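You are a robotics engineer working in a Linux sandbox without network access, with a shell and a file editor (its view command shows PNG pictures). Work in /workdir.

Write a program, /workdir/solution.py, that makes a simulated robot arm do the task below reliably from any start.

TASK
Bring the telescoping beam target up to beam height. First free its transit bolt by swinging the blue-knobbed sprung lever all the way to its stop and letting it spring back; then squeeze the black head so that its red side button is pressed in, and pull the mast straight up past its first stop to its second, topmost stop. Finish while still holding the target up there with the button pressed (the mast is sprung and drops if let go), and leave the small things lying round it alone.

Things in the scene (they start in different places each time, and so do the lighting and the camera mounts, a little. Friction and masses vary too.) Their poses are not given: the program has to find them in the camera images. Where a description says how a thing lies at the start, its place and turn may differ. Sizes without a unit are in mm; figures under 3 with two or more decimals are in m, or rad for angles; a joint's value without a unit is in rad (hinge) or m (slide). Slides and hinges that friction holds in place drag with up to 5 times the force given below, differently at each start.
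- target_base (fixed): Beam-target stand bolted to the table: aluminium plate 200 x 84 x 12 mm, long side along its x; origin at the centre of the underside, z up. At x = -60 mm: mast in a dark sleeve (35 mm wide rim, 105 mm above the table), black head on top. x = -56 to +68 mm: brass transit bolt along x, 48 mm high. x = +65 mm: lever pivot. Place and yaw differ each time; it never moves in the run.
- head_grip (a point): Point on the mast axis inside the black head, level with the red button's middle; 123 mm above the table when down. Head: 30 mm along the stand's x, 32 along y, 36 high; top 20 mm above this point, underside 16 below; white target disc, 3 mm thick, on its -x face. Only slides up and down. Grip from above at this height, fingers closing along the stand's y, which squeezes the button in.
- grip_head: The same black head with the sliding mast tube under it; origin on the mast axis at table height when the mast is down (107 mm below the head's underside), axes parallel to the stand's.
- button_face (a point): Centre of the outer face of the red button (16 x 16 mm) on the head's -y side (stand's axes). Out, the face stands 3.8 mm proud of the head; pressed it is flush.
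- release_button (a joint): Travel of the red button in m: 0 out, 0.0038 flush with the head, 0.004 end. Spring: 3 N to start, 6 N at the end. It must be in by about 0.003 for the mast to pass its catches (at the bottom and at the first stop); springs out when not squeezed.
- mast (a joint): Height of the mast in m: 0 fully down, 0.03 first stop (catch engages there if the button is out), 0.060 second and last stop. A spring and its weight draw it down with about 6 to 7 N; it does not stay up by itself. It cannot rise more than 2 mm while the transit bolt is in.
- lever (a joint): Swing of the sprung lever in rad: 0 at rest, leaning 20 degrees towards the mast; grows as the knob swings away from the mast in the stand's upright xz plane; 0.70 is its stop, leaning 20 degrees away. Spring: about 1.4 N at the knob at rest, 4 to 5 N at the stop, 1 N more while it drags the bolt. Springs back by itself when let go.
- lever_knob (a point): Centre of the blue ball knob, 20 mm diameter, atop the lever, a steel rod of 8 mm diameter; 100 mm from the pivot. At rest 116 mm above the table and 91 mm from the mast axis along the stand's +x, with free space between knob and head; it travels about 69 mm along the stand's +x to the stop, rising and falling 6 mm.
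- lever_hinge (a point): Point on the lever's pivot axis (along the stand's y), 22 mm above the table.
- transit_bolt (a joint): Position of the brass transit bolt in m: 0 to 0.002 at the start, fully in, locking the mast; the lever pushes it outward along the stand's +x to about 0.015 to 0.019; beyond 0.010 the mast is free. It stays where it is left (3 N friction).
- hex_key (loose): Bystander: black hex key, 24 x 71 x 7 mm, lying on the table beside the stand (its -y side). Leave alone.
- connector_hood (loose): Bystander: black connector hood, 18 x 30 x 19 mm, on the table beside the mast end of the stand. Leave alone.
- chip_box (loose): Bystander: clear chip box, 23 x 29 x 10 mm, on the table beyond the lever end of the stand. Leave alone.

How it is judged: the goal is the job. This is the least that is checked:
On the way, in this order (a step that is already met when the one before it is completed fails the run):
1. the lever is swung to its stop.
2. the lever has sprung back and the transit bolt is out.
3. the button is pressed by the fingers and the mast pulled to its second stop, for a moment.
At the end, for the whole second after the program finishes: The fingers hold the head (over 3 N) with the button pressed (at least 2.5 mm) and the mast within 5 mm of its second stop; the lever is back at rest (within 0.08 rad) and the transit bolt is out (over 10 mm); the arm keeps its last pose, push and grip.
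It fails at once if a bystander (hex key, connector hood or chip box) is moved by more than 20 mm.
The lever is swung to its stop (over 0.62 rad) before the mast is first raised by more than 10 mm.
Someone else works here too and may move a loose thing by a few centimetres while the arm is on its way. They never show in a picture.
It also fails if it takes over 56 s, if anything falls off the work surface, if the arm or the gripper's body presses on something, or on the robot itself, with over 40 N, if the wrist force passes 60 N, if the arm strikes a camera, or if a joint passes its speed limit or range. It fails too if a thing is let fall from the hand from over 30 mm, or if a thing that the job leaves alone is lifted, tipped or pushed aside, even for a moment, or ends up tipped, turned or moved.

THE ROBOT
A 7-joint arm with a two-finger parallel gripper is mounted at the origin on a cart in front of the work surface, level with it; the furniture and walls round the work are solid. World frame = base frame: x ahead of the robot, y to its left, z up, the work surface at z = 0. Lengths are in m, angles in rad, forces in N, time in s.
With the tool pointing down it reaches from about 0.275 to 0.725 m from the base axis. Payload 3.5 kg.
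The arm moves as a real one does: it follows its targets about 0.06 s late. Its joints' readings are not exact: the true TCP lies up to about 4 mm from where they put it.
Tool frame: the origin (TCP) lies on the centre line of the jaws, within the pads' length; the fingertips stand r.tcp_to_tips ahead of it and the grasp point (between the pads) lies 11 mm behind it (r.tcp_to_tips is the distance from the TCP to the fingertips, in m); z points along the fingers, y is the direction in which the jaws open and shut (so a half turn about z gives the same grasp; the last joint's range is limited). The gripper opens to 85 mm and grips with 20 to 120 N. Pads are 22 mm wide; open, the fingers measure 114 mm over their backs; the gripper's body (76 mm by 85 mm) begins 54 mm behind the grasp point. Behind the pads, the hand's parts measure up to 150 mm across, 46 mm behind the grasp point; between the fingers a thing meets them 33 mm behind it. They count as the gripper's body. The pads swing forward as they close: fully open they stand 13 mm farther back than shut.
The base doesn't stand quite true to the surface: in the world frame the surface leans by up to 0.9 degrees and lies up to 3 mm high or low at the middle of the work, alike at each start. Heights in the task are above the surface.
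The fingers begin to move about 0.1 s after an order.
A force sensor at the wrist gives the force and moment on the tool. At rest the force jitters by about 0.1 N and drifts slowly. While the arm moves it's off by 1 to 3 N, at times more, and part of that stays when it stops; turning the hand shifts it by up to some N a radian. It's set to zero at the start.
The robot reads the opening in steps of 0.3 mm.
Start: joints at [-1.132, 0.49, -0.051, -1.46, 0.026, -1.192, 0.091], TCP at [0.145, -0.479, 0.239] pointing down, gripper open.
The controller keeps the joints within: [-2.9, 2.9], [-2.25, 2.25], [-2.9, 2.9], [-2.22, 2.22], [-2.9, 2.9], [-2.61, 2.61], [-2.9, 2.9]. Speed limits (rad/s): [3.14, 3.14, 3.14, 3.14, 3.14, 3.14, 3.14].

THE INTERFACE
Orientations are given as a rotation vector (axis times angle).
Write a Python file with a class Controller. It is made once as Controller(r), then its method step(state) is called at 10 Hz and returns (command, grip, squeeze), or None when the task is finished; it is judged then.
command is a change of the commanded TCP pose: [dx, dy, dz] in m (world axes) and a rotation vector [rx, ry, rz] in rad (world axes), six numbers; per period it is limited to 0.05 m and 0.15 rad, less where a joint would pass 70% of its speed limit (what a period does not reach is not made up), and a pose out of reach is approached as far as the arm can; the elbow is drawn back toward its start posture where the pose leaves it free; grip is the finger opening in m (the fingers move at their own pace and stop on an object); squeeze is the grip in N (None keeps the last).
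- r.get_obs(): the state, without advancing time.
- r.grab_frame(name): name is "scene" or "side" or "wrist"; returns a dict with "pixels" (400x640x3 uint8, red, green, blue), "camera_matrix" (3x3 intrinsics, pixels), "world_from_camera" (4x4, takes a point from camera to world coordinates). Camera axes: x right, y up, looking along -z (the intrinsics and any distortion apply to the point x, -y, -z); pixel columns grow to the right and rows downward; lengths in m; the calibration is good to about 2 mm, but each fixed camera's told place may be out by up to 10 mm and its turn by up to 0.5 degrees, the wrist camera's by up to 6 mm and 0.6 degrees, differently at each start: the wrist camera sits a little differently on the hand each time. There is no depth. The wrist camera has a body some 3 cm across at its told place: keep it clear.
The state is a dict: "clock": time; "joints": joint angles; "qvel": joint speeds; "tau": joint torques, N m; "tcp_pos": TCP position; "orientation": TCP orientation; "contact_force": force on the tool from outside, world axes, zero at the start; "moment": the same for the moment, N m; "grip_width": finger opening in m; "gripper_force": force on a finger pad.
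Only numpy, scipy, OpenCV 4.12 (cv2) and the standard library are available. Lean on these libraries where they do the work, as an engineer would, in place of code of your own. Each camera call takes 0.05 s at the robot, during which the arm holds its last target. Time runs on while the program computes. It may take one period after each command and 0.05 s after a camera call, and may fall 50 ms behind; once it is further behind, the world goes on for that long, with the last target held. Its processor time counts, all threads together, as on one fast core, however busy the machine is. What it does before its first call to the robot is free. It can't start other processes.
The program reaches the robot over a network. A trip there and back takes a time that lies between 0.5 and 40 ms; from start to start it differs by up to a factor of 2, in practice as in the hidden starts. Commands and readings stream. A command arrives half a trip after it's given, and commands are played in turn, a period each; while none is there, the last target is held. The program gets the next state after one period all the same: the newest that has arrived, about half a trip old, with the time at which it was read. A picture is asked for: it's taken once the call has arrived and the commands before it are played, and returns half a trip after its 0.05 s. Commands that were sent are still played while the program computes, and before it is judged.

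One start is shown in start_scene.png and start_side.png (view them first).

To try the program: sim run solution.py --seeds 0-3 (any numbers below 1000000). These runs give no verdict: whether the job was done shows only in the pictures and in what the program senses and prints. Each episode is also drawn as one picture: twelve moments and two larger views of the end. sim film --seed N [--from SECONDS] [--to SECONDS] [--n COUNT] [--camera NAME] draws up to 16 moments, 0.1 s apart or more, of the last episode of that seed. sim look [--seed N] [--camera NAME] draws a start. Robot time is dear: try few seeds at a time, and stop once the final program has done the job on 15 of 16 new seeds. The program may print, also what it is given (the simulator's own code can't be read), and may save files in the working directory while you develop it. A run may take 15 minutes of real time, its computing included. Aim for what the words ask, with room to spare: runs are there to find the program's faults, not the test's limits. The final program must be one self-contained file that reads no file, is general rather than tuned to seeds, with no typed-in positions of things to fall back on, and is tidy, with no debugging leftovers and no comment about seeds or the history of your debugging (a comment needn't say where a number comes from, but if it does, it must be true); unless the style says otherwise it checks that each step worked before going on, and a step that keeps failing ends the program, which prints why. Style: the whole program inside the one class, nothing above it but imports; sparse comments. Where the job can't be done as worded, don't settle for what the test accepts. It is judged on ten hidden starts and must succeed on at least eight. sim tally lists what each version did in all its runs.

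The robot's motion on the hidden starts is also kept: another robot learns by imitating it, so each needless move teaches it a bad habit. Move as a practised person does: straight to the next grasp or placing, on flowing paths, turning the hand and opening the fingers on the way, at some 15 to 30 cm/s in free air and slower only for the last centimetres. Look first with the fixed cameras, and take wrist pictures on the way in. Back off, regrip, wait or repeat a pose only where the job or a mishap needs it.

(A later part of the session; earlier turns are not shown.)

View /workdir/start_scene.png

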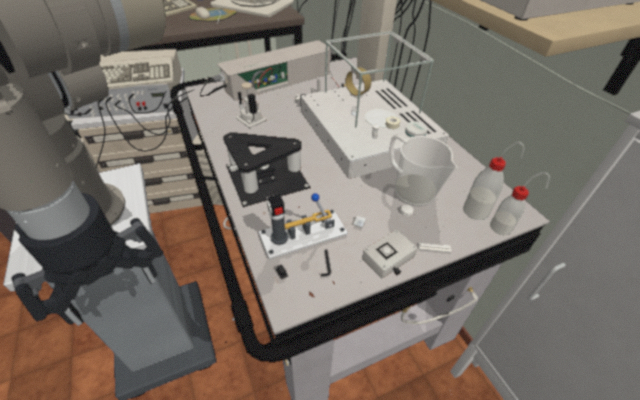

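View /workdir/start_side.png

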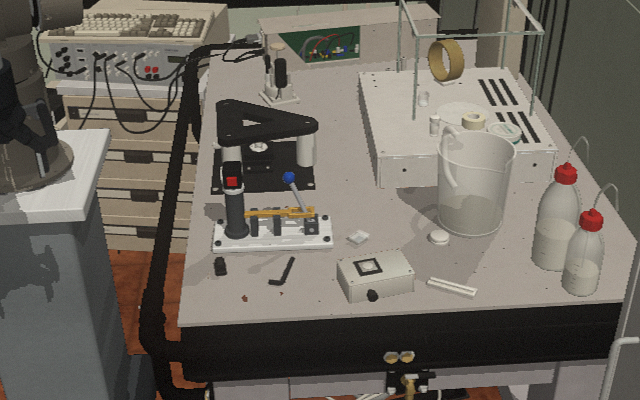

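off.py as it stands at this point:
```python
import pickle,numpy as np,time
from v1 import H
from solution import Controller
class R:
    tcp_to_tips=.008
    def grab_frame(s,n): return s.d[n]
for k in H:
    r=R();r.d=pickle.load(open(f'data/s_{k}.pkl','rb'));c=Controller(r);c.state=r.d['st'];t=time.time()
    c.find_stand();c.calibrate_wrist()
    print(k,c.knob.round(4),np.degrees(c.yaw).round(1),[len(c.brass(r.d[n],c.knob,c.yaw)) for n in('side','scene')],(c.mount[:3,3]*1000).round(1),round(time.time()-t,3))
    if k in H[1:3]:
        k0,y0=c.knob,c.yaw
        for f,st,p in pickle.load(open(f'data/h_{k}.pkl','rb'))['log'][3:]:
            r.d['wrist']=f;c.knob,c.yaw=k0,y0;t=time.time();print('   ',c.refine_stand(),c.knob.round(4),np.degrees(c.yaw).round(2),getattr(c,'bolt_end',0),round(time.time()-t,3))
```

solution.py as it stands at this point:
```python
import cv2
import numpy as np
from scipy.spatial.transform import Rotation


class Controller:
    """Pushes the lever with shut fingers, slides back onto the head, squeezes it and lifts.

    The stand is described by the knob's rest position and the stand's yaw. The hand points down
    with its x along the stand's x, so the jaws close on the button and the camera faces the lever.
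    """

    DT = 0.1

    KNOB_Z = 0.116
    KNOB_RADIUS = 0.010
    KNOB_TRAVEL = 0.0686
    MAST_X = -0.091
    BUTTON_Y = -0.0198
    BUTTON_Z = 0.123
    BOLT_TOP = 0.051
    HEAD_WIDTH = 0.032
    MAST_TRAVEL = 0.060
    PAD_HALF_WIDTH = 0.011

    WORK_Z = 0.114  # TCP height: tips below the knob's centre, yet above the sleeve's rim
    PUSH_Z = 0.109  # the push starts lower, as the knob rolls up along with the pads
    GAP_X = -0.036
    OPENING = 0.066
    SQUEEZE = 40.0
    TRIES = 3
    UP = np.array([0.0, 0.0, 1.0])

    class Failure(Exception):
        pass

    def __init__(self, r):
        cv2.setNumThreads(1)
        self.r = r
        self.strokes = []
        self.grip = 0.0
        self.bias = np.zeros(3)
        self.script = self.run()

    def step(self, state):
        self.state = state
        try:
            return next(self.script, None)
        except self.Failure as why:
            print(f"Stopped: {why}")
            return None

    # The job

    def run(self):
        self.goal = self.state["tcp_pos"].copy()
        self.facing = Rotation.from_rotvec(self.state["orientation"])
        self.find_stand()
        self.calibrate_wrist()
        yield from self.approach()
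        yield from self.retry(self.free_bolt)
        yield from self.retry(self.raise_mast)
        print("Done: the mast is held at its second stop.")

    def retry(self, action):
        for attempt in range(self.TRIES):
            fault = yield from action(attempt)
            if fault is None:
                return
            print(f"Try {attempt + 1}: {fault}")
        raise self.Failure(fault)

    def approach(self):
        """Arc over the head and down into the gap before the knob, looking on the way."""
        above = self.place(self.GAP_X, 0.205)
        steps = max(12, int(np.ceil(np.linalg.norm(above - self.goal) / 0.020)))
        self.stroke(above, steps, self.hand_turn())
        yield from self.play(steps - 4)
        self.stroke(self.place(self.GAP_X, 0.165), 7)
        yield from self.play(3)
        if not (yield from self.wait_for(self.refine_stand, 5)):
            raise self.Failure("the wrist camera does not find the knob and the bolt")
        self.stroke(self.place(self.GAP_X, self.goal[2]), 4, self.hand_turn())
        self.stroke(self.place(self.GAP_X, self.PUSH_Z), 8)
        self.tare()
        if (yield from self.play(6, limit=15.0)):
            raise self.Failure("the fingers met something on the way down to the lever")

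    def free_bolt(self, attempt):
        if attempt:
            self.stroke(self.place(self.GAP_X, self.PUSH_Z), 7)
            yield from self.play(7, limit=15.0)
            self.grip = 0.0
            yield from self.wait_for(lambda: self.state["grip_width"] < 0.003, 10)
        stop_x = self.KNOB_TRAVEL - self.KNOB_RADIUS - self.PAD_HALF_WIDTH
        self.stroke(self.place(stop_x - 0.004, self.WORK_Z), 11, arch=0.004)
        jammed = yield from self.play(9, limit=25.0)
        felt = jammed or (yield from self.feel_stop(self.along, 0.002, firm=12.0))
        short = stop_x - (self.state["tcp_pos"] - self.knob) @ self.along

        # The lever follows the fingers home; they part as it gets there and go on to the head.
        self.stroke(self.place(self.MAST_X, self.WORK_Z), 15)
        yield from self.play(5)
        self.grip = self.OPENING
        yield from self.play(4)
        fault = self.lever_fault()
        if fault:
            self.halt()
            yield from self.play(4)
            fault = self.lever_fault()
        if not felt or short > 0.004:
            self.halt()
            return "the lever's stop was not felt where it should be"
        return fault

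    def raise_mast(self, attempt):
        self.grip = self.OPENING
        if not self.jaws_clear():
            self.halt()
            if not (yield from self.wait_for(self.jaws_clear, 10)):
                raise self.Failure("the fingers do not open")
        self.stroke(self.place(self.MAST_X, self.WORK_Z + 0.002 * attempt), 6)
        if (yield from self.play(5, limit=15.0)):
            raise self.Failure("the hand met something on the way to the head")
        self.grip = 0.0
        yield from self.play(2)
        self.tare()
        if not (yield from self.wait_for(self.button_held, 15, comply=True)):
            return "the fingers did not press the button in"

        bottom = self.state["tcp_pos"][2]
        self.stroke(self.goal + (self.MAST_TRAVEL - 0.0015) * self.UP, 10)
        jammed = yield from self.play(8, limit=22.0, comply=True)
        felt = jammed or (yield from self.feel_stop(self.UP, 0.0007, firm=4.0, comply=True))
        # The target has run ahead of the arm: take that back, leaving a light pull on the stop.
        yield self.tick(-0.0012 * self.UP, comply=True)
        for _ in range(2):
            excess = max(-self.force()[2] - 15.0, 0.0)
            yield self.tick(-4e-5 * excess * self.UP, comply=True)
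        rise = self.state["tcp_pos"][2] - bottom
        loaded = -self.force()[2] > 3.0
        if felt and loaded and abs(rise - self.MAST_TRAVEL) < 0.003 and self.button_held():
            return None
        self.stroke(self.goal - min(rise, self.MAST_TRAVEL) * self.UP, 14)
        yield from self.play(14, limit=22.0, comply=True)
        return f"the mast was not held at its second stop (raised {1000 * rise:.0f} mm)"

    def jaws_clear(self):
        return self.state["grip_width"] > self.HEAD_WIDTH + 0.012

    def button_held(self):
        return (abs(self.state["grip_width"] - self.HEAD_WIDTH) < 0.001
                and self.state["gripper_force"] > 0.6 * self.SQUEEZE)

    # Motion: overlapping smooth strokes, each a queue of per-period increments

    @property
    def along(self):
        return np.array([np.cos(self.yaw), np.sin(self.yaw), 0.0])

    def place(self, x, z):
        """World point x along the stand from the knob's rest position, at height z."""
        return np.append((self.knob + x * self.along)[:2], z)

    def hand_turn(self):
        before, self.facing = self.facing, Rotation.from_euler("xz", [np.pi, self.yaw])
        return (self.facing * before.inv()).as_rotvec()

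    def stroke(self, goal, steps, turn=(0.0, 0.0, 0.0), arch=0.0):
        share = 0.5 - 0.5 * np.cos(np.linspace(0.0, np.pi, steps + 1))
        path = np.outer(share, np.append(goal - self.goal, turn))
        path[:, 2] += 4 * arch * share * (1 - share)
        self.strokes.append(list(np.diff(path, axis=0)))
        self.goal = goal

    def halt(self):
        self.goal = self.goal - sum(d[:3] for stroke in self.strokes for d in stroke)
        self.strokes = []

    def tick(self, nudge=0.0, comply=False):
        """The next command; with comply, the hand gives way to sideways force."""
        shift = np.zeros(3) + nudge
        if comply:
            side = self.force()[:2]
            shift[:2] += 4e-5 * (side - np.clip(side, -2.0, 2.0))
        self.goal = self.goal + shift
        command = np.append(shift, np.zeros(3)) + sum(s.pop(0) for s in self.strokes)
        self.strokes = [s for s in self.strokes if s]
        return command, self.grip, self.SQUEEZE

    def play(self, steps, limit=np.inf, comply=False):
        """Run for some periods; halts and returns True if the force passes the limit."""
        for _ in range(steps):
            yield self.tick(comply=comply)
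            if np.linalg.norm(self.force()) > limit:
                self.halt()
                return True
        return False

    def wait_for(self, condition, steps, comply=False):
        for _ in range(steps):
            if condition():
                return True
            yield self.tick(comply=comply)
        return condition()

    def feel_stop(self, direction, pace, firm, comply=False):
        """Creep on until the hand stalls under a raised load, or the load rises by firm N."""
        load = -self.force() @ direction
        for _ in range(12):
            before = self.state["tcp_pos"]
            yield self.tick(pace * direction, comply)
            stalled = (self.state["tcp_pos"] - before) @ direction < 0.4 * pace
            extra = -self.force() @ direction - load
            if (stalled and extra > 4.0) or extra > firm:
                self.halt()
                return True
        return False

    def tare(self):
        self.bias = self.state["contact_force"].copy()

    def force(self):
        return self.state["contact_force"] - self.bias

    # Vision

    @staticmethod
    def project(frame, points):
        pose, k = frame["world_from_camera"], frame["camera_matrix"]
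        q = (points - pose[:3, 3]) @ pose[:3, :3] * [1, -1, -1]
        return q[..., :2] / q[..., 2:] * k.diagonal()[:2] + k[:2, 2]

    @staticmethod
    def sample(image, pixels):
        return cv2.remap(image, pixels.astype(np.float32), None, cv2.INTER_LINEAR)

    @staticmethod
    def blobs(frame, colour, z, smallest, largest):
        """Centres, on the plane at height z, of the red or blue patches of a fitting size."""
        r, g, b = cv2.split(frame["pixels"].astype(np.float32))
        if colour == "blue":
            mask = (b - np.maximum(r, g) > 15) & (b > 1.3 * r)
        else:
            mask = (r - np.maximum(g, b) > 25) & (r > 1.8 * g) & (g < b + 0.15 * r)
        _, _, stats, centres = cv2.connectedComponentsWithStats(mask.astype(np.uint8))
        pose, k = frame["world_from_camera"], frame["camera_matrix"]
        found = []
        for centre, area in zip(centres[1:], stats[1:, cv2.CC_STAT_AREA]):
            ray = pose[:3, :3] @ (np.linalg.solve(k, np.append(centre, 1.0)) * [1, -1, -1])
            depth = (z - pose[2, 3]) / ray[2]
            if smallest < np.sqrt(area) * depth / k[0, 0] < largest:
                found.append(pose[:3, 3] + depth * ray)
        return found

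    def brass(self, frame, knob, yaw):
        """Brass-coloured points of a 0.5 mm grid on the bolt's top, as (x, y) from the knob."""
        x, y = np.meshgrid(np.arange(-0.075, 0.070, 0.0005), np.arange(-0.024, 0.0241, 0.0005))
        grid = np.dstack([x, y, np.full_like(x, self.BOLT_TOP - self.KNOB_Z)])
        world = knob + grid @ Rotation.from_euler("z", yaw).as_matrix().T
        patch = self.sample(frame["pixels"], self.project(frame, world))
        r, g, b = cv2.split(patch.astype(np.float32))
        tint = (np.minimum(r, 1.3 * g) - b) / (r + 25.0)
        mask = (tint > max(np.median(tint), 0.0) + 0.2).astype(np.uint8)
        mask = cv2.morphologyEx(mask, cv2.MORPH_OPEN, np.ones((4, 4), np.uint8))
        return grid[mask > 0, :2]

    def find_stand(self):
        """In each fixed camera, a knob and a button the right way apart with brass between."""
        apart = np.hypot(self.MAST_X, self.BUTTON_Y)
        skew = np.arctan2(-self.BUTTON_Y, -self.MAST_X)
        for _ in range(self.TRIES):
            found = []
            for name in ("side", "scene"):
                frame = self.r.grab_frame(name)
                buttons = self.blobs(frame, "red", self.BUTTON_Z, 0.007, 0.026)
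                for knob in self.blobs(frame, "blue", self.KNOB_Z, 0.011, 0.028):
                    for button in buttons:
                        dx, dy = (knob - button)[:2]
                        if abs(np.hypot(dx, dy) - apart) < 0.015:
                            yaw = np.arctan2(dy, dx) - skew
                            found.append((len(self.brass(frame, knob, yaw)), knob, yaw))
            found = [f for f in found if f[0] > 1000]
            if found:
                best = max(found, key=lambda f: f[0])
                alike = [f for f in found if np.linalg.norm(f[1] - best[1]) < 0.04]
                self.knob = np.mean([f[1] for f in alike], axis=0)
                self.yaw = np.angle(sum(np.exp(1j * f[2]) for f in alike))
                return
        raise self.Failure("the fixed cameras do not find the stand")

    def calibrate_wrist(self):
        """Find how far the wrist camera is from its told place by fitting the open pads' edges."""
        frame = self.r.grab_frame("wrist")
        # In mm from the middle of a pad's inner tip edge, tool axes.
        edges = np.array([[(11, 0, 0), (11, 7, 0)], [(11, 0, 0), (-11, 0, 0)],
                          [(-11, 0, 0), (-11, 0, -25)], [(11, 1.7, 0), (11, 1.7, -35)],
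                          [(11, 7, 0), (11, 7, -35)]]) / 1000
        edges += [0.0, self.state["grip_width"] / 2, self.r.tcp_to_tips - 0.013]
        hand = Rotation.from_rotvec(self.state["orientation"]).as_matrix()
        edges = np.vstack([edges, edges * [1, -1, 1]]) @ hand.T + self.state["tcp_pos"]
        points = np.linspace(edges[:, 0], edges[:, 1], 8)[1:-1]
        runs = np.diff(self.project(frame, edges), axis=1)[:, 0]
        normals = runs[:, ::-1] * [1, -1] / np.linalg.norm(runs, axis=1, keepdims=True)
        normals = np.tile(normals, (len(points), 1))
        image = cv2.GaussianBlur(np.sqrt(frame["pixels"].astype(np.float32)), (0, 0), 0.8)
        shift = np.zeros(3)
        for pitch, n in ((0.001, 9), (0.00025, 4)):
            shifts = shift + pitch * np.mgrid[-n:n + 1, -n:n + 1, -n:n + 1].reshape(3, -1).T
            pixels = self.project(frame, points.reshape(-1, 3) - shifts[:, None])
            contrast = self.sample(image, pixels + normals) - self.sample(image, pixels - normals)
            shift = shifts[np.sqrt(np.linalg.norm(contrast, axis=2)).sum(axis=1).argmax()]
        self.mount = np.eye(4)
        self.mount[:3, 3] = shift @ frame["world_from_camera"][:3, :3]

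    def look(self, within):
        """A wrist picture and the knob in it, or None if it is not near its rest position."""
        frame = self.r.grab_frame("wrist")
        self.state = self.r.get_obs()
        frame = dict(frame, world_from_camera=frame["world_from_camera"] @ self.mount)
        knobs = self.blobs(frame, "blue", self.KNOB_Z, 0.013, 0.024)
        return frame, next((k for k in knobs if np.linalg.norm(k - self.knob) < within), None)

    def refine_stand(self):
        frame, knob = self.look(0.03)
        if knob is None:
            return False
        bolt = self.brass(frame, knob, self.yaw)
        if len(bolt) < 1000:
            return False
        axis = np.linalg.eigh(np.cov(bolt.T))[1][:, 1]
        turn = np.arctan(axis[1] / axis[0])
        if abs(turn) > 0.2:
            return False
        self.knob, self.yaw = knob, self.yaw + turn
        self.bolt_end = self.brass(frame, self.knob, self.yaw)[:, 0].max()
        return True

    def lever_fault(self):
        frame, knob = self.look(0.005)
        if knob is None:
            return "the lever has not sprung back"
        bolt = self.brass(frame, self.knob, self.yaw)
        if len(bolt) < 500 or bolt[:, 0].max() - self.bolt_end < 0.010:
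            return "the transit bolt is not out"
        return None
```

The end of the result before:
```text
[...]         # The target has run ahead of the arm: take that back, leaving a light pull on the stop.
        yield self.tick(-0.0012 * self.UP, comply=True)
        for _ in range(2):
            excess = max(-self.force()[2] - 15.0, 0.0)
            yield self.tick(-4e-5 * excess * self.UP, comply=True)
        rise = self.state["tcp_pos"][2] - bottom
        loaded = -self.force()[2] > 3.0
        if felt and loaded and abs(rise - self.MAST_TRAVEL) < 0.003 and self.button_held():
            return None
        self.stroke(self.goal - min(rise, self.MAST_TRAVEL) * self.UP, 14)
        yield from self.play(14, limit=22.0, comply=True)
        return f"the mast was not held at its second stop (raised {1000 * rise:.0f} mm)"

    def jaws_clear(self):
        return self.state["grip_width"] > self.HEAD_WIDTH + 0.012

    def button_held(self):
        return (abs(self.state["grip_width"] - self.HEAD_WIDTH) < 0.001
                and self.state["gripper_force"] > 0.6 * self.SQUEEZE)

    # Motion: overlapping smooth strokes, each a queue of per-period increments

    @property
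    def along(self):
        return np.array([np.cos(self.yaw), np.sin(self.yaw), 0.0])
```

```bash
cd /workdir; python3 - <<'E'
s=open('solution.py').read()
s=s.replace("    DT = 0.1\n\n","").replace("so the jaws close on the button and the camera faces the lever.","so the jaws close on the button and the camera is over the bolt.")
open('solution.py','w').write(s)
E
sim run solution.py --seeds 100-107
```

```text
seed 100: ran (9.09 s)
  peaks (forces smoothed over 0.04 s; joint_speed as a share of its limit): {'wrist_N': 26.51, 'joint_speed': 0.17}
  printed:
    Done: the mast is held at its second stop.
seed 101: ran (9.26 s, 0.06 s of it while the program computed)
  peaks (forces smoothed over 0.04 s; joint_speed as a share of its limit): {'wrist_N': 21.46, 'joint_speed': 0.16}
  printed:
    Done: the mast is held at its second stop.
seed 102: ran (9.14 s, 0.05 s of it while the program computed)
  peaks (forces smoothed over 0.04 s; joint_speed as a share of its limit): {'wrist_N': 19.78, 'joint_speed': 0.15}
  printed:
    Done: the mast is held at its second stop.
seed 103: ran (4.33 s)
  peaks (forces smoothed over 0.04 s; joint_speed as a share of its limit): {'wrist_N': 2.2, 'joint_speed': 0.15}
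  printed:
    Stopped: the wrist camera does not find the knob and the bolt
seed 104: ran (9.12 s)
  peaks (forces smoothed over 0.04 s; joint_speed as a share of its limit): {'wrist_N': 21.02, 'joint_speed': 0.21}
  printed:
    Done: the mast is held at its second stop.
seed 105: ran (9.72 s)
  peaks (forces smoothed over 0.04 s; joint_speed as a share of its limit): {'wrist_N': 24.97, 'joint_speed': 0.23}
  printed:
    Done: the mast is held at its second stop.
seed 106: ran (9.4 s)
  peaks (forces smoothed over 0.04 s; joint_speed as a share of its limit): {'wrist_N': 26.65, 'joint_speed': 0.18}
  printed:
    Done: the mast is held at its second stop.
seed 107: ran (9.1 s)
  peaks (forces smoothed over 0.04 s; joint_speed as a share of its limit): {'wrist_N': 26.73, 'joint_speed': 0.16}
  printed:
    Done: the mast is held at its second stop.
seed 100 drawn, picture: /workdir/pics/film_36_100.png
seed 101 drawn, picture: /workdir/pics/film_36_101.png
seed 102 drawn, picture: /workdir/pics/film_36_102.png
seed 103 drawn, picture: /workdir/pics/film_36_103.png
seed 104 drawn, picture: /workdir/pics/film_36_104.png
seed 105 drawn, picture: /workdir/pics/film_36_105.png
seed 106 drawn, picture: /workdir/pics/film_36_106.png
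seed 107 drawn, picture: /workdir/pics/film_36_107.png
8 run
```

```bash
cd /workdir; cat solution.py devtail.py > dev.py; mkdir -p old; mv data/r_* old/; sim run dev.py --seeds 103; python3 - <<'E'
import pickle,glob,cv2,numpy as np
from solution import Controller
d=pickle.load(open(glob.glob('data/r_*')[0],'rb'));c=Controller(None)
F=[f for n,i,f in d['frames']]
cv2.imwrite('pics/m.png',np.vstack([np.hstack([f['pixels'][...,::-1] for f in F[i:i+2]]) for i in (0,2,4)]))
for f in F[3:]:
    f=dict(f,world_from_camera=f['world_from_camera']@d['mount'])
    print(c.blobs(f,'blue',.116,.005,.1),c.blobs(f,'blue',.116,.013,.024),len(c.brass(f,d['knob'],d['yaw'])))
E
```

View /workdir/pics/m.png

```text
seed 103: ran (4.33 s)
  peaks (forces smoothed over 0.04 s; joint_speed as a share of its limit): {'wrist_N': 2.2, 'joint_speed': 0.15}
  printed:
    Stopped: the wrist camera does not find the knob and the bolt
    b6711a [ 0.526  -0.2489  0.116 ] -1.2 [-2.1  2.4 -1.8]
seed 103 drawn, picture: /workdir/pics/film_37_103.png
1 run
[array([ 0.53757026, -0.28167252,  0.116     ])] [array([ 0.53757026, -0.28167252,  0.116     ])] 637
[array([ 0.53766318, -0.2815622 ,  0.116     ])] [array([ 0.53766318, -0.2815622 ,  0.116     ])] 662
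[array([ 0.53780234, -0.28155266,  0.116     ])] [array([ 0.53780234, -0.28155266,  0.116     ])] 693
[array([ 0.53780847, -0.28147619,  0.116     ])] [array([ 0.53780847, -0.28147619,  0.116     ])] 696
[array([ 0.53786404, -0.28139318,  0.116     ])] [array([ 0.53786404, -0.28139318,  0.116     ])] 688
[array([ 0.53788396, -0.28139997,  0.116     ])] [array([ 0.53788396, -0.28139997,  0.116     ])] 693
```

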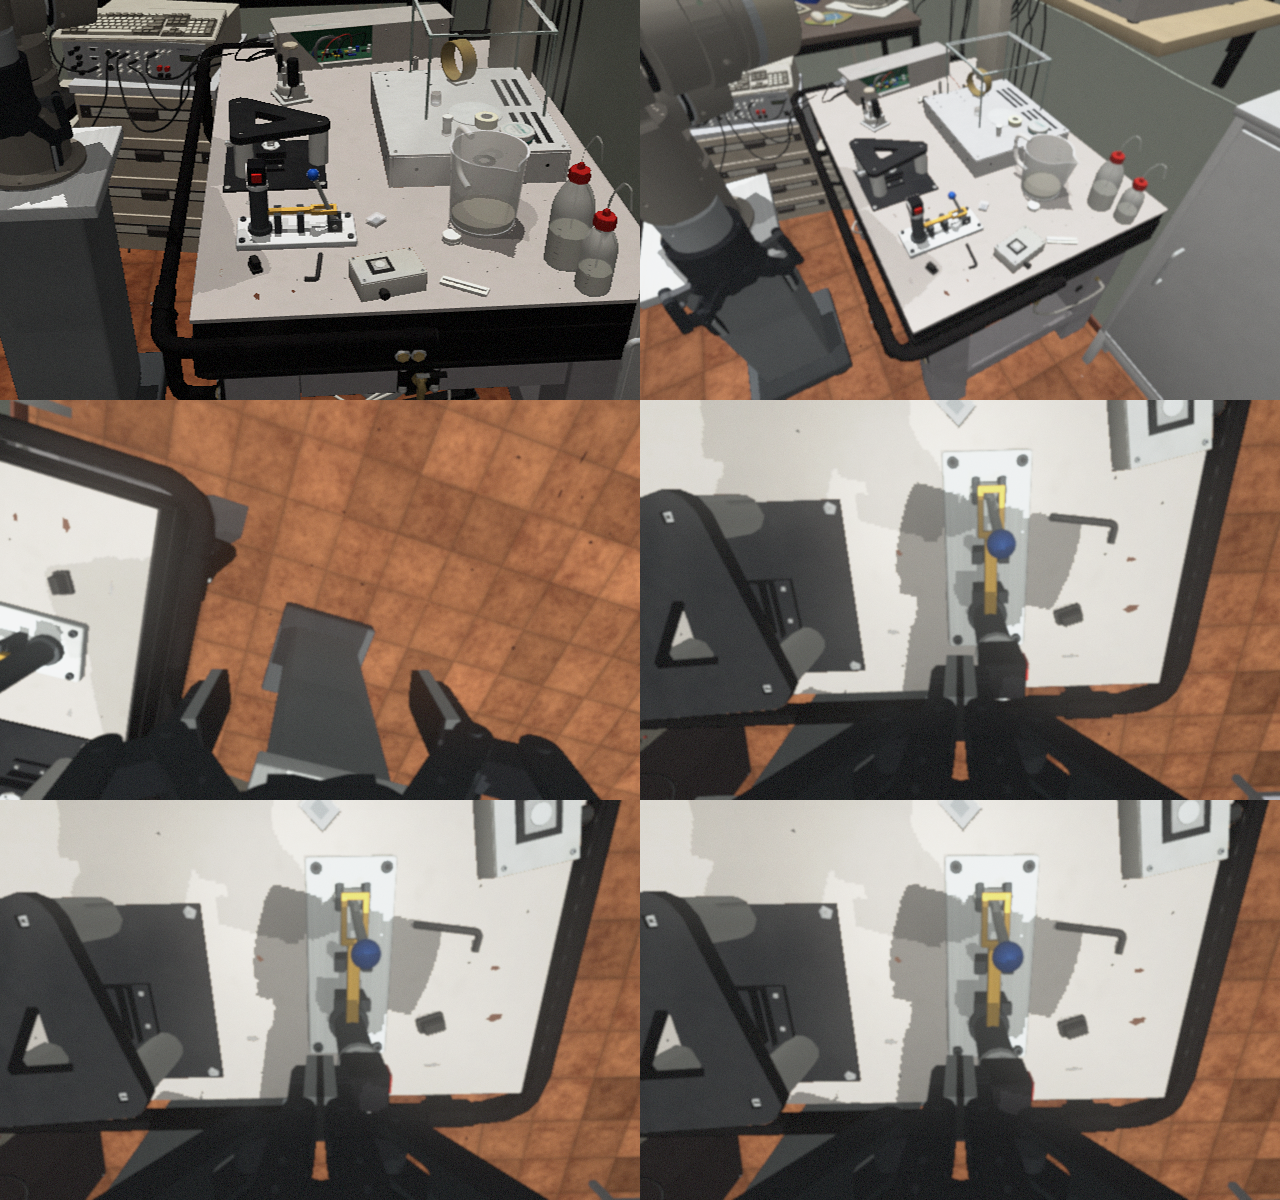

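```bash
cd /workdir; cat > off3.py <<'E'
import pickle,glob,cv2,numpy as np
from solution import Controller
np.set_printoptions(precision=1,suppress=True)
c=Controller(None)
for p in glob.glob('data/r_*')+glob.glob('old/r_*'):
    d=pickle.load(open(p,'rb'));F=[f for n,i,f in d['frames']]
    f=dict(F[3],world_from_camera=F[3]['world_from_camera']@d['mount']);k=c.blobs(f,'blue',.116,.013,.024)[0]
    A=np.zeros((2,2));b=np.zeros(2);o=[]
    for f in F[:2]:
        e=min(c.blobs(f,'blue',.116,.011,.028),key=lambda x:np.linalg.norm(x-k));o.append((e-k)[:2]*1e3)
        r=e-f['world_from_camera'][:3,3];L=np.linalg.norm(r);r/=L
        W=(np.eye(3)-np.outer(r,r))[:2,:2]/(.01**2+(.009*L)**2);A+=W;b+=W@e[:2]
    print(p,o,(np.linalg.solve(A,b)-k[:2])*1e3)
E
python3 off3.py
```

```text
data/r_b6711a.pkl [array([-11.6,  32.8]), array([-4.7, -9.4])] [-6.8 -1. ]
old/r_76f7c1.pkl [array([ 7.7, 10.9]), array([4.4, 8.8])] [5.8 9.5]
old/r_4cd2c7.pkl [array([-4.2, -0.6]), array([-3.7,  5.9])] [-4.   4.3]
old/r_625f90.pkl [array([-5.6, 14. ]), array([2.4, 4.6])] [-0.6  5.9]
```

```bash
cd /workdir; python3 - <<'E'
s=open('solution.py').read()
def rep(a,b):
    global s
    assert s.count(a)==1,a
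    s=s.replace(a,b)
rep('''                    for button in buttons:
''','''                    # A camera fixes a point well across its line of sight and poorly along it.
                    sight = knob - frame["world_from_camera"][:3, 3]
                    across = np.eye(3) - np.outer(sight, sight) / (sight @ sight)
                    weight = across[:2, :2] / (1.0 + sight @ sight)
                    for button in buttons:
''')
rep("knob, yaw)), knob, yaw))","knob, yaw)), knob, yaw, weight))")
rep('''best[1]) < 0.04]
                self.knob = np.mean([f[1] for f in alike], axis=0)
                self.yaw = np.angle(sum(np.exp(1j * f[2]) for f in alike))
''','''best[1]) < 0.08]
                _, knobs, yaws, weights = zip(*alike)
                xy = np.linalg.solve(sum(weights), sum(w @ k[:2] for w, k in zip(weights, knobs)))
                self.knob = np.append(xy, self.KNOB_Z)
                self.yaw = np.angle(np.exp(1j * np.array(yaws)).sum())
''')
rep("self.look(0.03)","self.look(0.07)")
rep('''        self.stroke(self.place(self.GAP_X, self.goal[2]), 4, self.hand_turn())
''','''        above = self.place(self.GAP_X, self.goal[2])
        extra = int(np.linalg.norm(above - self.goal) / 0.015)
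        self.stroke(above, 4 + extra, self.hand_turn())
        yield from self.play(extra)
''')
open('solution.py','w').write(s)
E
python3 off.py 2>&1 | head -3; sed -i 's/c.state=r.d/r.get_obs=lambda:r.d["st"];c.state=r.d/' off.py; python3 off.py | grep -v '^ '; sim run solution.py --seeds 103 | grep -v drawn;  sim run solution.py --seeds 200-207 | grep -v drawn
```

```text
d42e86 [ 0.5872 -0.2291  0.116 ] -8.2 [10688, 7139] [-1.7  3.7 -4.3] 0.245
698757 [ 0.5677 -0.197   0.116 ] 40.7 [8666, 6326] [ 4.3  2.6 -3.6] 0.15
Traceback (most recent call last):
d42e86 [ 0.5872 -0.2291  0.116 ] -8.2 [10688, 7139] [-1.7  3.7 -4.3] 0.132
698757 [ 0.5677 -0.197   0.116 ] 40.7 [8666, 6326] [ 4.3  2.6 -3.6] 0.106
788c51 [ 0.5539 -0.2793  0.116 ] -12.8 [11188, 8072] [-0.4  4.4 -1.1] 0.251
7b22b1 [ 0.5182 -0.2701  0.116 ] 21.0 [8620, 7305] [ 0.1  0.4 -5.2] 0.149
dc0cfc [ 0.5581 -0.2415  0.116 ] 6.0 [10051, 7291] [ 0.  -2.1  1.4] 0.13
066381 [ 0.4864 -0.2483  0.116 ] 3.4 [10317, 7719] [-1.  -4.7 -1.6] 0.136
48328c [ 0.4946 -0.2649  0.116 ] 12.7 [10649, 7173] [-1.6  1.6 -7.1] 0.124
cbf190 [ 0.5383 -0.2064  0.116 ] 10.1 [11130, 7673] [ 1.8  0.7 -4.5] 0.103
25616d [ 0.5145 -0.2465  0.116 ] -9.4 [8706, 6435] [ 2.5  1.7 -3.4] 0.094
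cb636c [ 0.5214 -0.3198  0.116 ] 13.6 [9663, 7864] [-2.1  0.4 -4.1] 0.096
seed 103: ran (9.1 s)
  peaks (forces smoothed over 0.04 s; joint_speed as a share of its limit): {'wrist_N': 21.25, 'joint_speed': 0.17}
  printed:
    Done: the mast is held at its second stop.
1 run
seed 200: ran (9.2 s)
  peaks (forces smoothed over 0.04 s; joint_speed as a share of its limit): {'wrist_N': 20.12, 'joint_speed': 0.16}
  printed:
    Done: the mast is held at its second stop.
seed 201: ran (9.1 s)
  peaks (forces smoothed over 0.04 s; joint_speed as a share of its limit): {'wrist_N': 18.53, 'joint_speed': 0.16}
  printed:
    Done: the mast is held at its second stop.
seed 202: ran (9.46 s, 0.05 s of it while the program computed)
  peaks (forces smoothed over 0.04 s; joint_speed as a share of its limit): {'wrist_N': 20.94, 'joint_speed': 0.2}
  printed:
    Done: the mast is held at its second stop.
seed 203: ran (9.0 s)
  peaks (forces smoothed over 0.04 s; joint_speed as a share of its limit): {'wrist_N': 22.54, 'joint_speed': 0.15}
  printed:
    Done: the mast is held at its second stop.
seed 204: ran (9.6 s)
  peaks (forces smoothed over 0.04 s; joint_speed as a share of its limit): {'wrist_N': 21.04, 'joint_speed': 0.21}
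  printed:
    Done: the mast is held at its second stop.
seed 205: ran (9.7 s)
  peaks (forces smoothed over 0.04 s; joint_speed as a share of its limit): {'wrist_N': 26.93, 'joint_speed': 0.22}
  printed:
    Done: the mast is held at its second stop.
seed 206: ran (8.96 s, 0.05 s of it while the program computed)
  peaks (forces smoothed over 0.04 s; joint_speed as a share of its limit): {'wrist_N': 22.1, 'joint_speed': 0.16}
  printed:
    Done: the mast is held at its second stop.
seed 207: ran (9.2 s)
  peaks (forces smoothed over 0.04 s; joint_speed as a share of its limit): {'wrist_N': 28.43, 'joint_speed': 0.18}
  printed:
    Done: the mast is held at its second stop.
8 run
```

```bash
cd /workdir; sim run solution.py --seeds 208-215 | grep -v drawn; sim tally | tail -8; python3 - <<'E'
import cv2,glob,numpy as np
T=[]
for s in range(200,216):
    im=cv2.imread(sorted(glob.glob(f'pics/film_*_{s}.png'))[-1])
    t=np.hstack([im[675:1125,170:440],im[675:1075,700:1000][:400].copy().repeat(1,0).tolist() and cv2.resize(im[690:1050,720:960],(300,450))])
    cv2.putText(t,str(s),(5,40),0,.8,(0,255,0),2);T.append(t)
cv2.imwrite('pics/m.png',cv2.resize(np.vstack([np.hstack(T[i:i+4]) for i in range(0,16,4)]),None,fx=.87,fy=.87,interpolation=cv2.INTER_AREA))
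E
```

View /workdir/pics/m.png

```text
seed 208: ran (9.1 s)
  peaks (forces smoothed over 0.04 s; joint_speed as a share of its limit): {'wrist_N': 20.38, 'joint_speed': 0.14}
  printed:
    Done: the mast is held at its second stop.
seed 209: ran (9.69 s, 0.19 s of it while the program computed)
  peaks (forces smoothed over 0.04 s; joint_speed as a share of its limit): {'wrist_N': 28.04, 'joint_speed': 0.19}
  printed:
    Done: the mast is held at its second stop.
seed 210: ran (9.26 s, 0.16 s of it while the program computed)
  peaks (forces smoothed over 0.04 s; joint_speed as a share of its limit): {'wrist_N': 26.71, 'joint_speed': 0.16}
  printed:
    Done: the mast is held at its second stop.
seed 211: ran (8.92 s)
  peaks (forces smoothed over 0.04 s; joint_speed as a share of its limit): {'wrist_N': 20.78, 'joint_speed': 0.14}
  printed:
    Done: the mast is held at its second stop.
seed 212: ran (9.0 s)
  peaks (forces smoothed over 0.04 s; joint_speed as a share of its limit): {'wrist_N': 20.41, 'joint_speed': 0.18}
  printed:
    Done: the mast is held at its second stop.
seed 213: ran (9.02 s)
  peaks (forces smoothed over 0.04 s; joint_speed as a share of its limit): {'wrist_N': 20.17, 'joint_speed': 0.18}
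  printed:
    Done: the mast is held at its second stop.
seed 214: ran (13.21 s)
  peaks (forces smoothed over 0.04 s; joint_speed as a share of its limit): {'wrist_N': 17.19, 'joint_speed': 0.28}
  printed:
    Try 1: the fingers did not press the button in
    Try 2: the fingers did not press the button in
    Try 3: the fingers did not press the button in
    Stopped: the fingers did not press the button in
seed 215: ran (8.91 s)
  peaks (forces smoothed over 0.04 s; joint_speed as a share of its limit): {'wrist_N': 18.34, 'joint_speed': 0.17}
  printed:
    Done: the mast is held at its second stop.
8 run
version 4, touch.py: 5 runs, on seeds 2-6; peak wrist force 16 N, highest fall 0 mm, largest shift of a thing to be left alone 0 mm
version 5, dev.py: 2 runs, on seeds 2-3; peak wrist force 34 N, highest fall 0 mm, largest shift of a thing to be left alone 0 mm
version 6, dev.py: 4 runs, on seeds 4-7; peak wrist force 1 N, highest fall 0 mm, largest shift of a thing to be left alone 0 mm
version 7, dev.py: 3 runs, on seeds 4-6; peak wrist force 21 N, highest fall 0 mm, largest shift of a thing to be left alone 0 mm
version 8, inj.py: 1 runs, on seeds 8; peak wrist force 23 N, highest fall 0 mm, largest shift of a thing to be left alone 0 mm
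version 9, solution.py: 8 runs, on seeds 100-107; peak wrist force 27 N, highest fall 0 mm, largest shift of a thing to be left alone 0 mm
version 10, dev.py: 1 runs, on seeds 103; peak wrist force 2 N, highest fall 0 mm, largest shift of a thing to be left alone 0 mm
version 11, solution.py as it stands: 17 runs, on seeds 103,200-215; peak wrist force 28 N, highest fall 0 mm, largest shift of a thing to be left alone 0 mm
```

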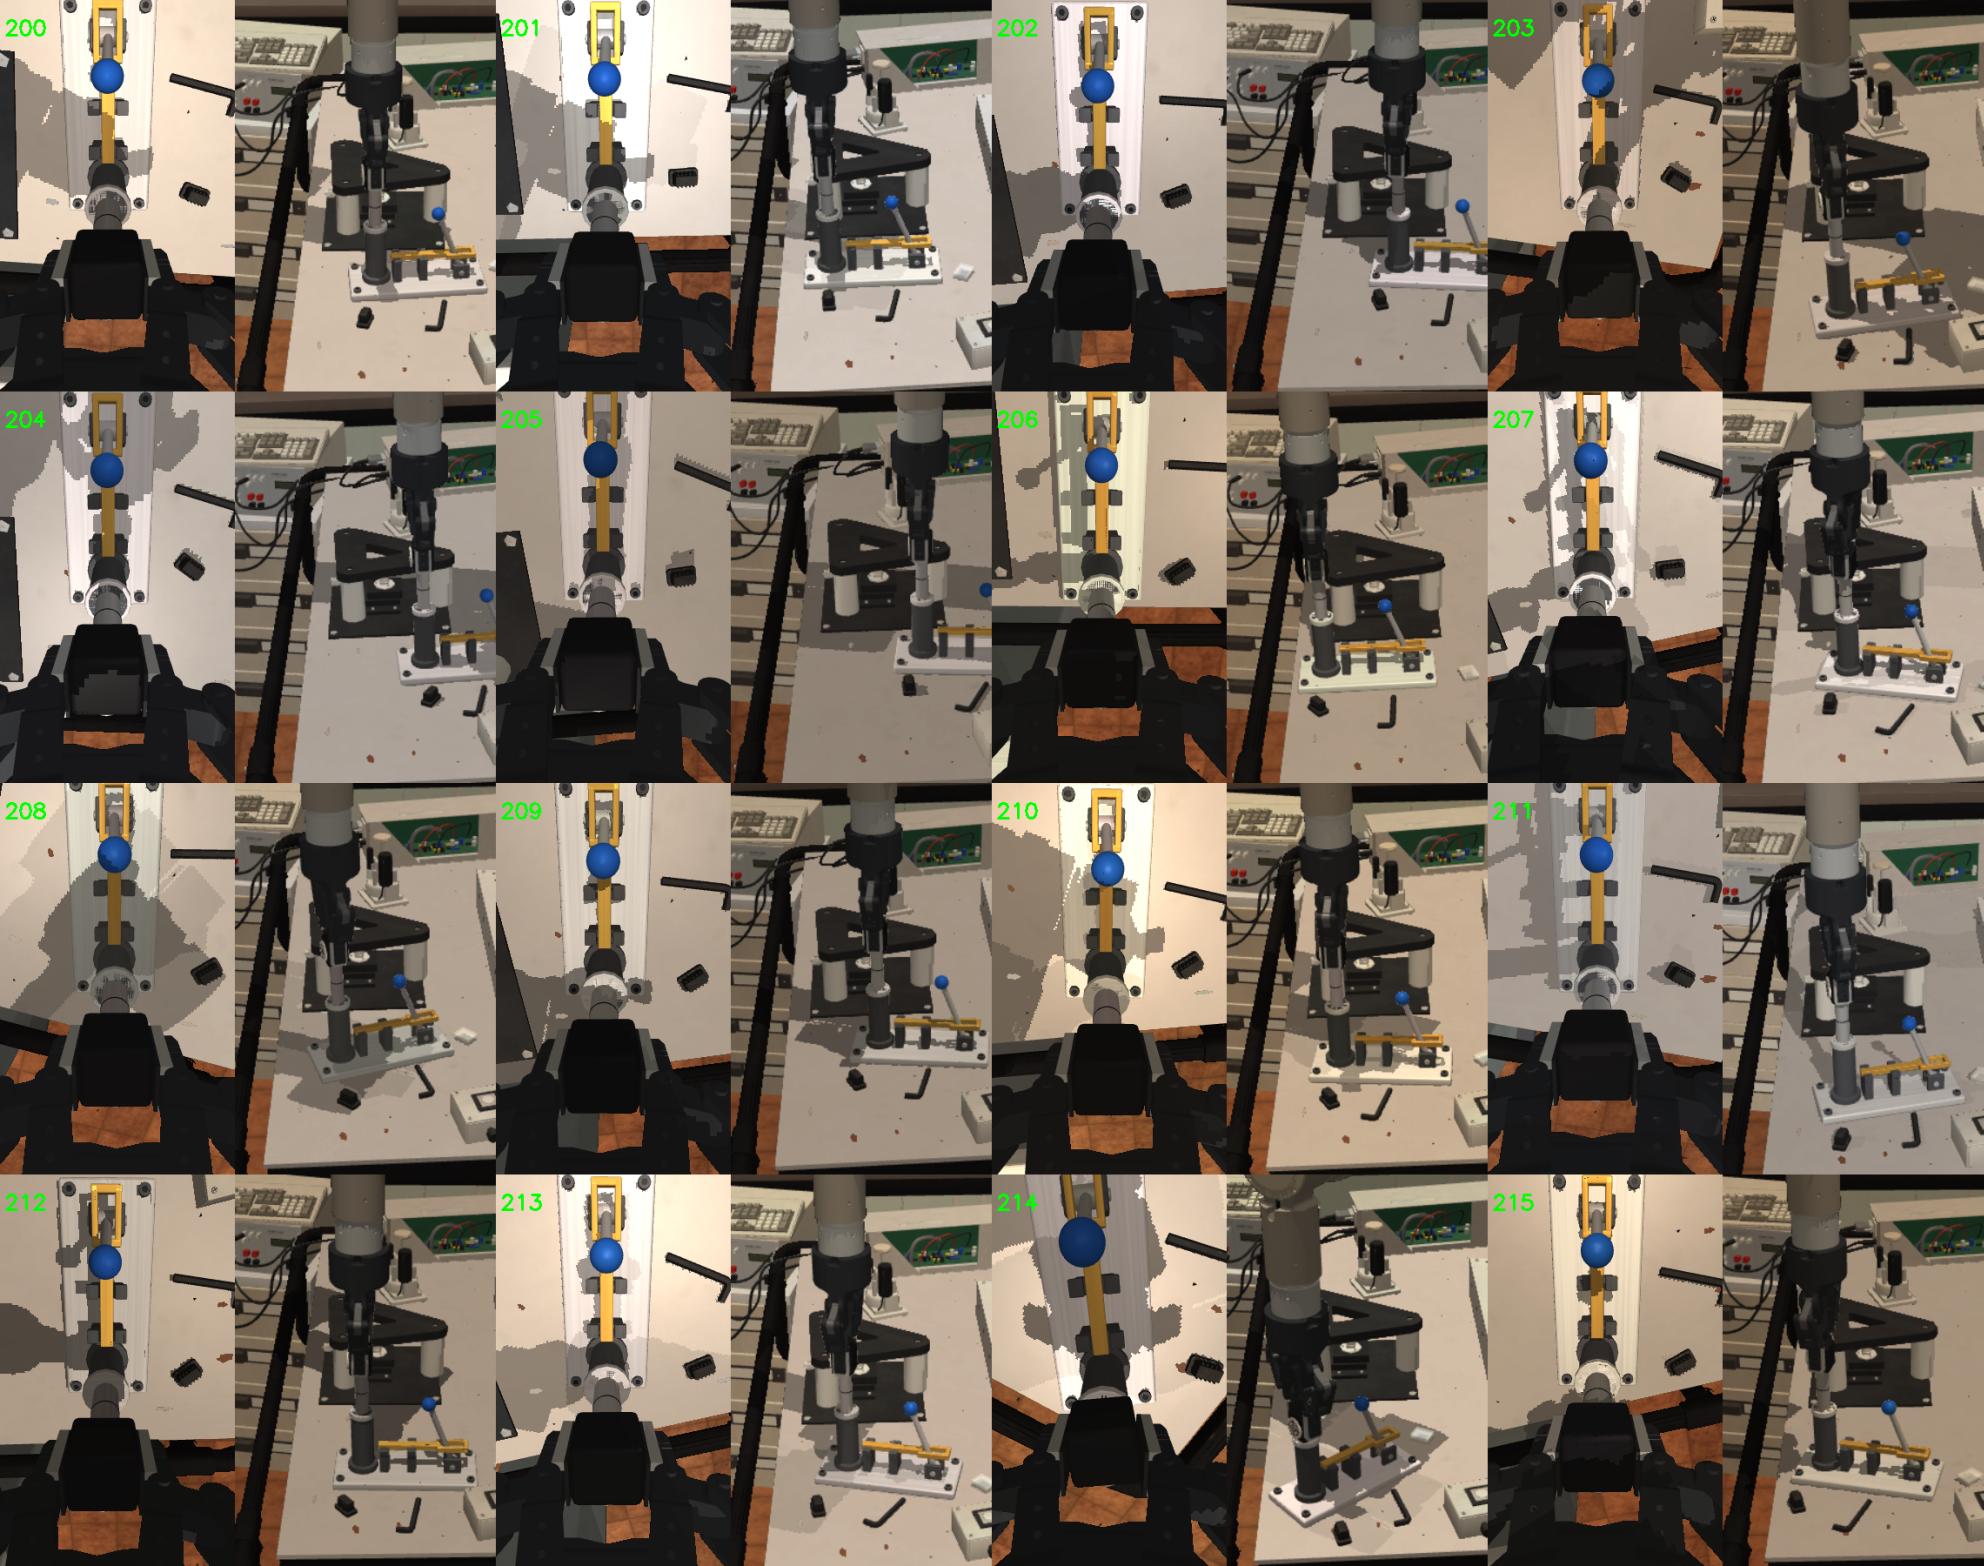

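```bash
cd /workdir; python3 - <<'E'
s=open('solution.py').read()
a='''        steps = max(12, int(np.ceil(np.linalg.norm(above - self.goal) / 0.020)))
        self.stroke(above, steps, self.hand_turn())
'''
b='''        turn = self.hand_turn()
        # Paced so that the stroke's peak stays within the robot's limits per period.
        steps = int(max(12, np.linalg.norm(above - self.goal) / 0.020, np.linalg.norm(turn) / 0.085)) + 1
        self.stroke(above, steps, turn)
'''
b=b.replace('''        steps = int(max(12, np.linalg.norm(above - self.goal) / 0.020, np.linalg.norm(turn) / 0.085)) + 1
''','''        way = np.linalg.norm(above - self.goal)
        steps = int(np.ceil(max(12, way / 0.020, np.linalg.norm(turn) / 0.085)))
''')
assert a in s
open('solution.py','w').write(s.replace(a,b))
E
cat solution.py devtail.py > dev.py; mv data/r_* old/; sim run dev.py --seeds 214 | grep -v drawn; python3 - <<'E'
import pickle,glob,numpy as np
from scipy.spatial.transform import Rotation as Ro
d=pickle.load(open(glob.glob('data/r_*')[0],'rb'));L=d['log']
G=Ro.from_euler('xz',[np.pi,d['yaw']]);ang=(G*Ro.from_rotvec(L[0][0]['orientation']).inv()).magnitude()
way=np.linalg.norm(np.append(d['knob'][:2]-.036*np.array([np.cos(d['yaw']),np.sin(d['yaw'])]),.205)-L[0][0]['tcp_pos']);n=int(np.ceil(way/.02))
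r=ang*np.diff(.5-.5*np.cos(np.linspace(0,np.pi,n+1)))
print('old pacing: peak',r.max(),'clipped deg',np.degrees(np.maximum(r-.15,0).sum()))
print('new peak',max(np.linalg.norm(o[0][3:]) for _,_,o in L if o),'final orientation err deg',np.degrees((G*Ro.from_rotvec(L[-1][0]['orientation']).inv()).magnitude()))
E
```

```text
seed 214: ran (9.31 s)
  peaks (forces smoothed over 0.04 s; joint_speed as a share of its limit): {'wrist_N': 19.71, 'joint_speed': 0.24}
  printed:
    Done: the mast is held at its second stop.
    fc8b64 [ 0.4828 -0.3245  0.116 ] 37.0 [-0.8 -2.  -2.3]
1 run
old pacing: peak 0.17726450476058317 clipped deg 6.174885280767745
new peak 0.12981409495624815 final orientation err deg 0.1115105009983584
```

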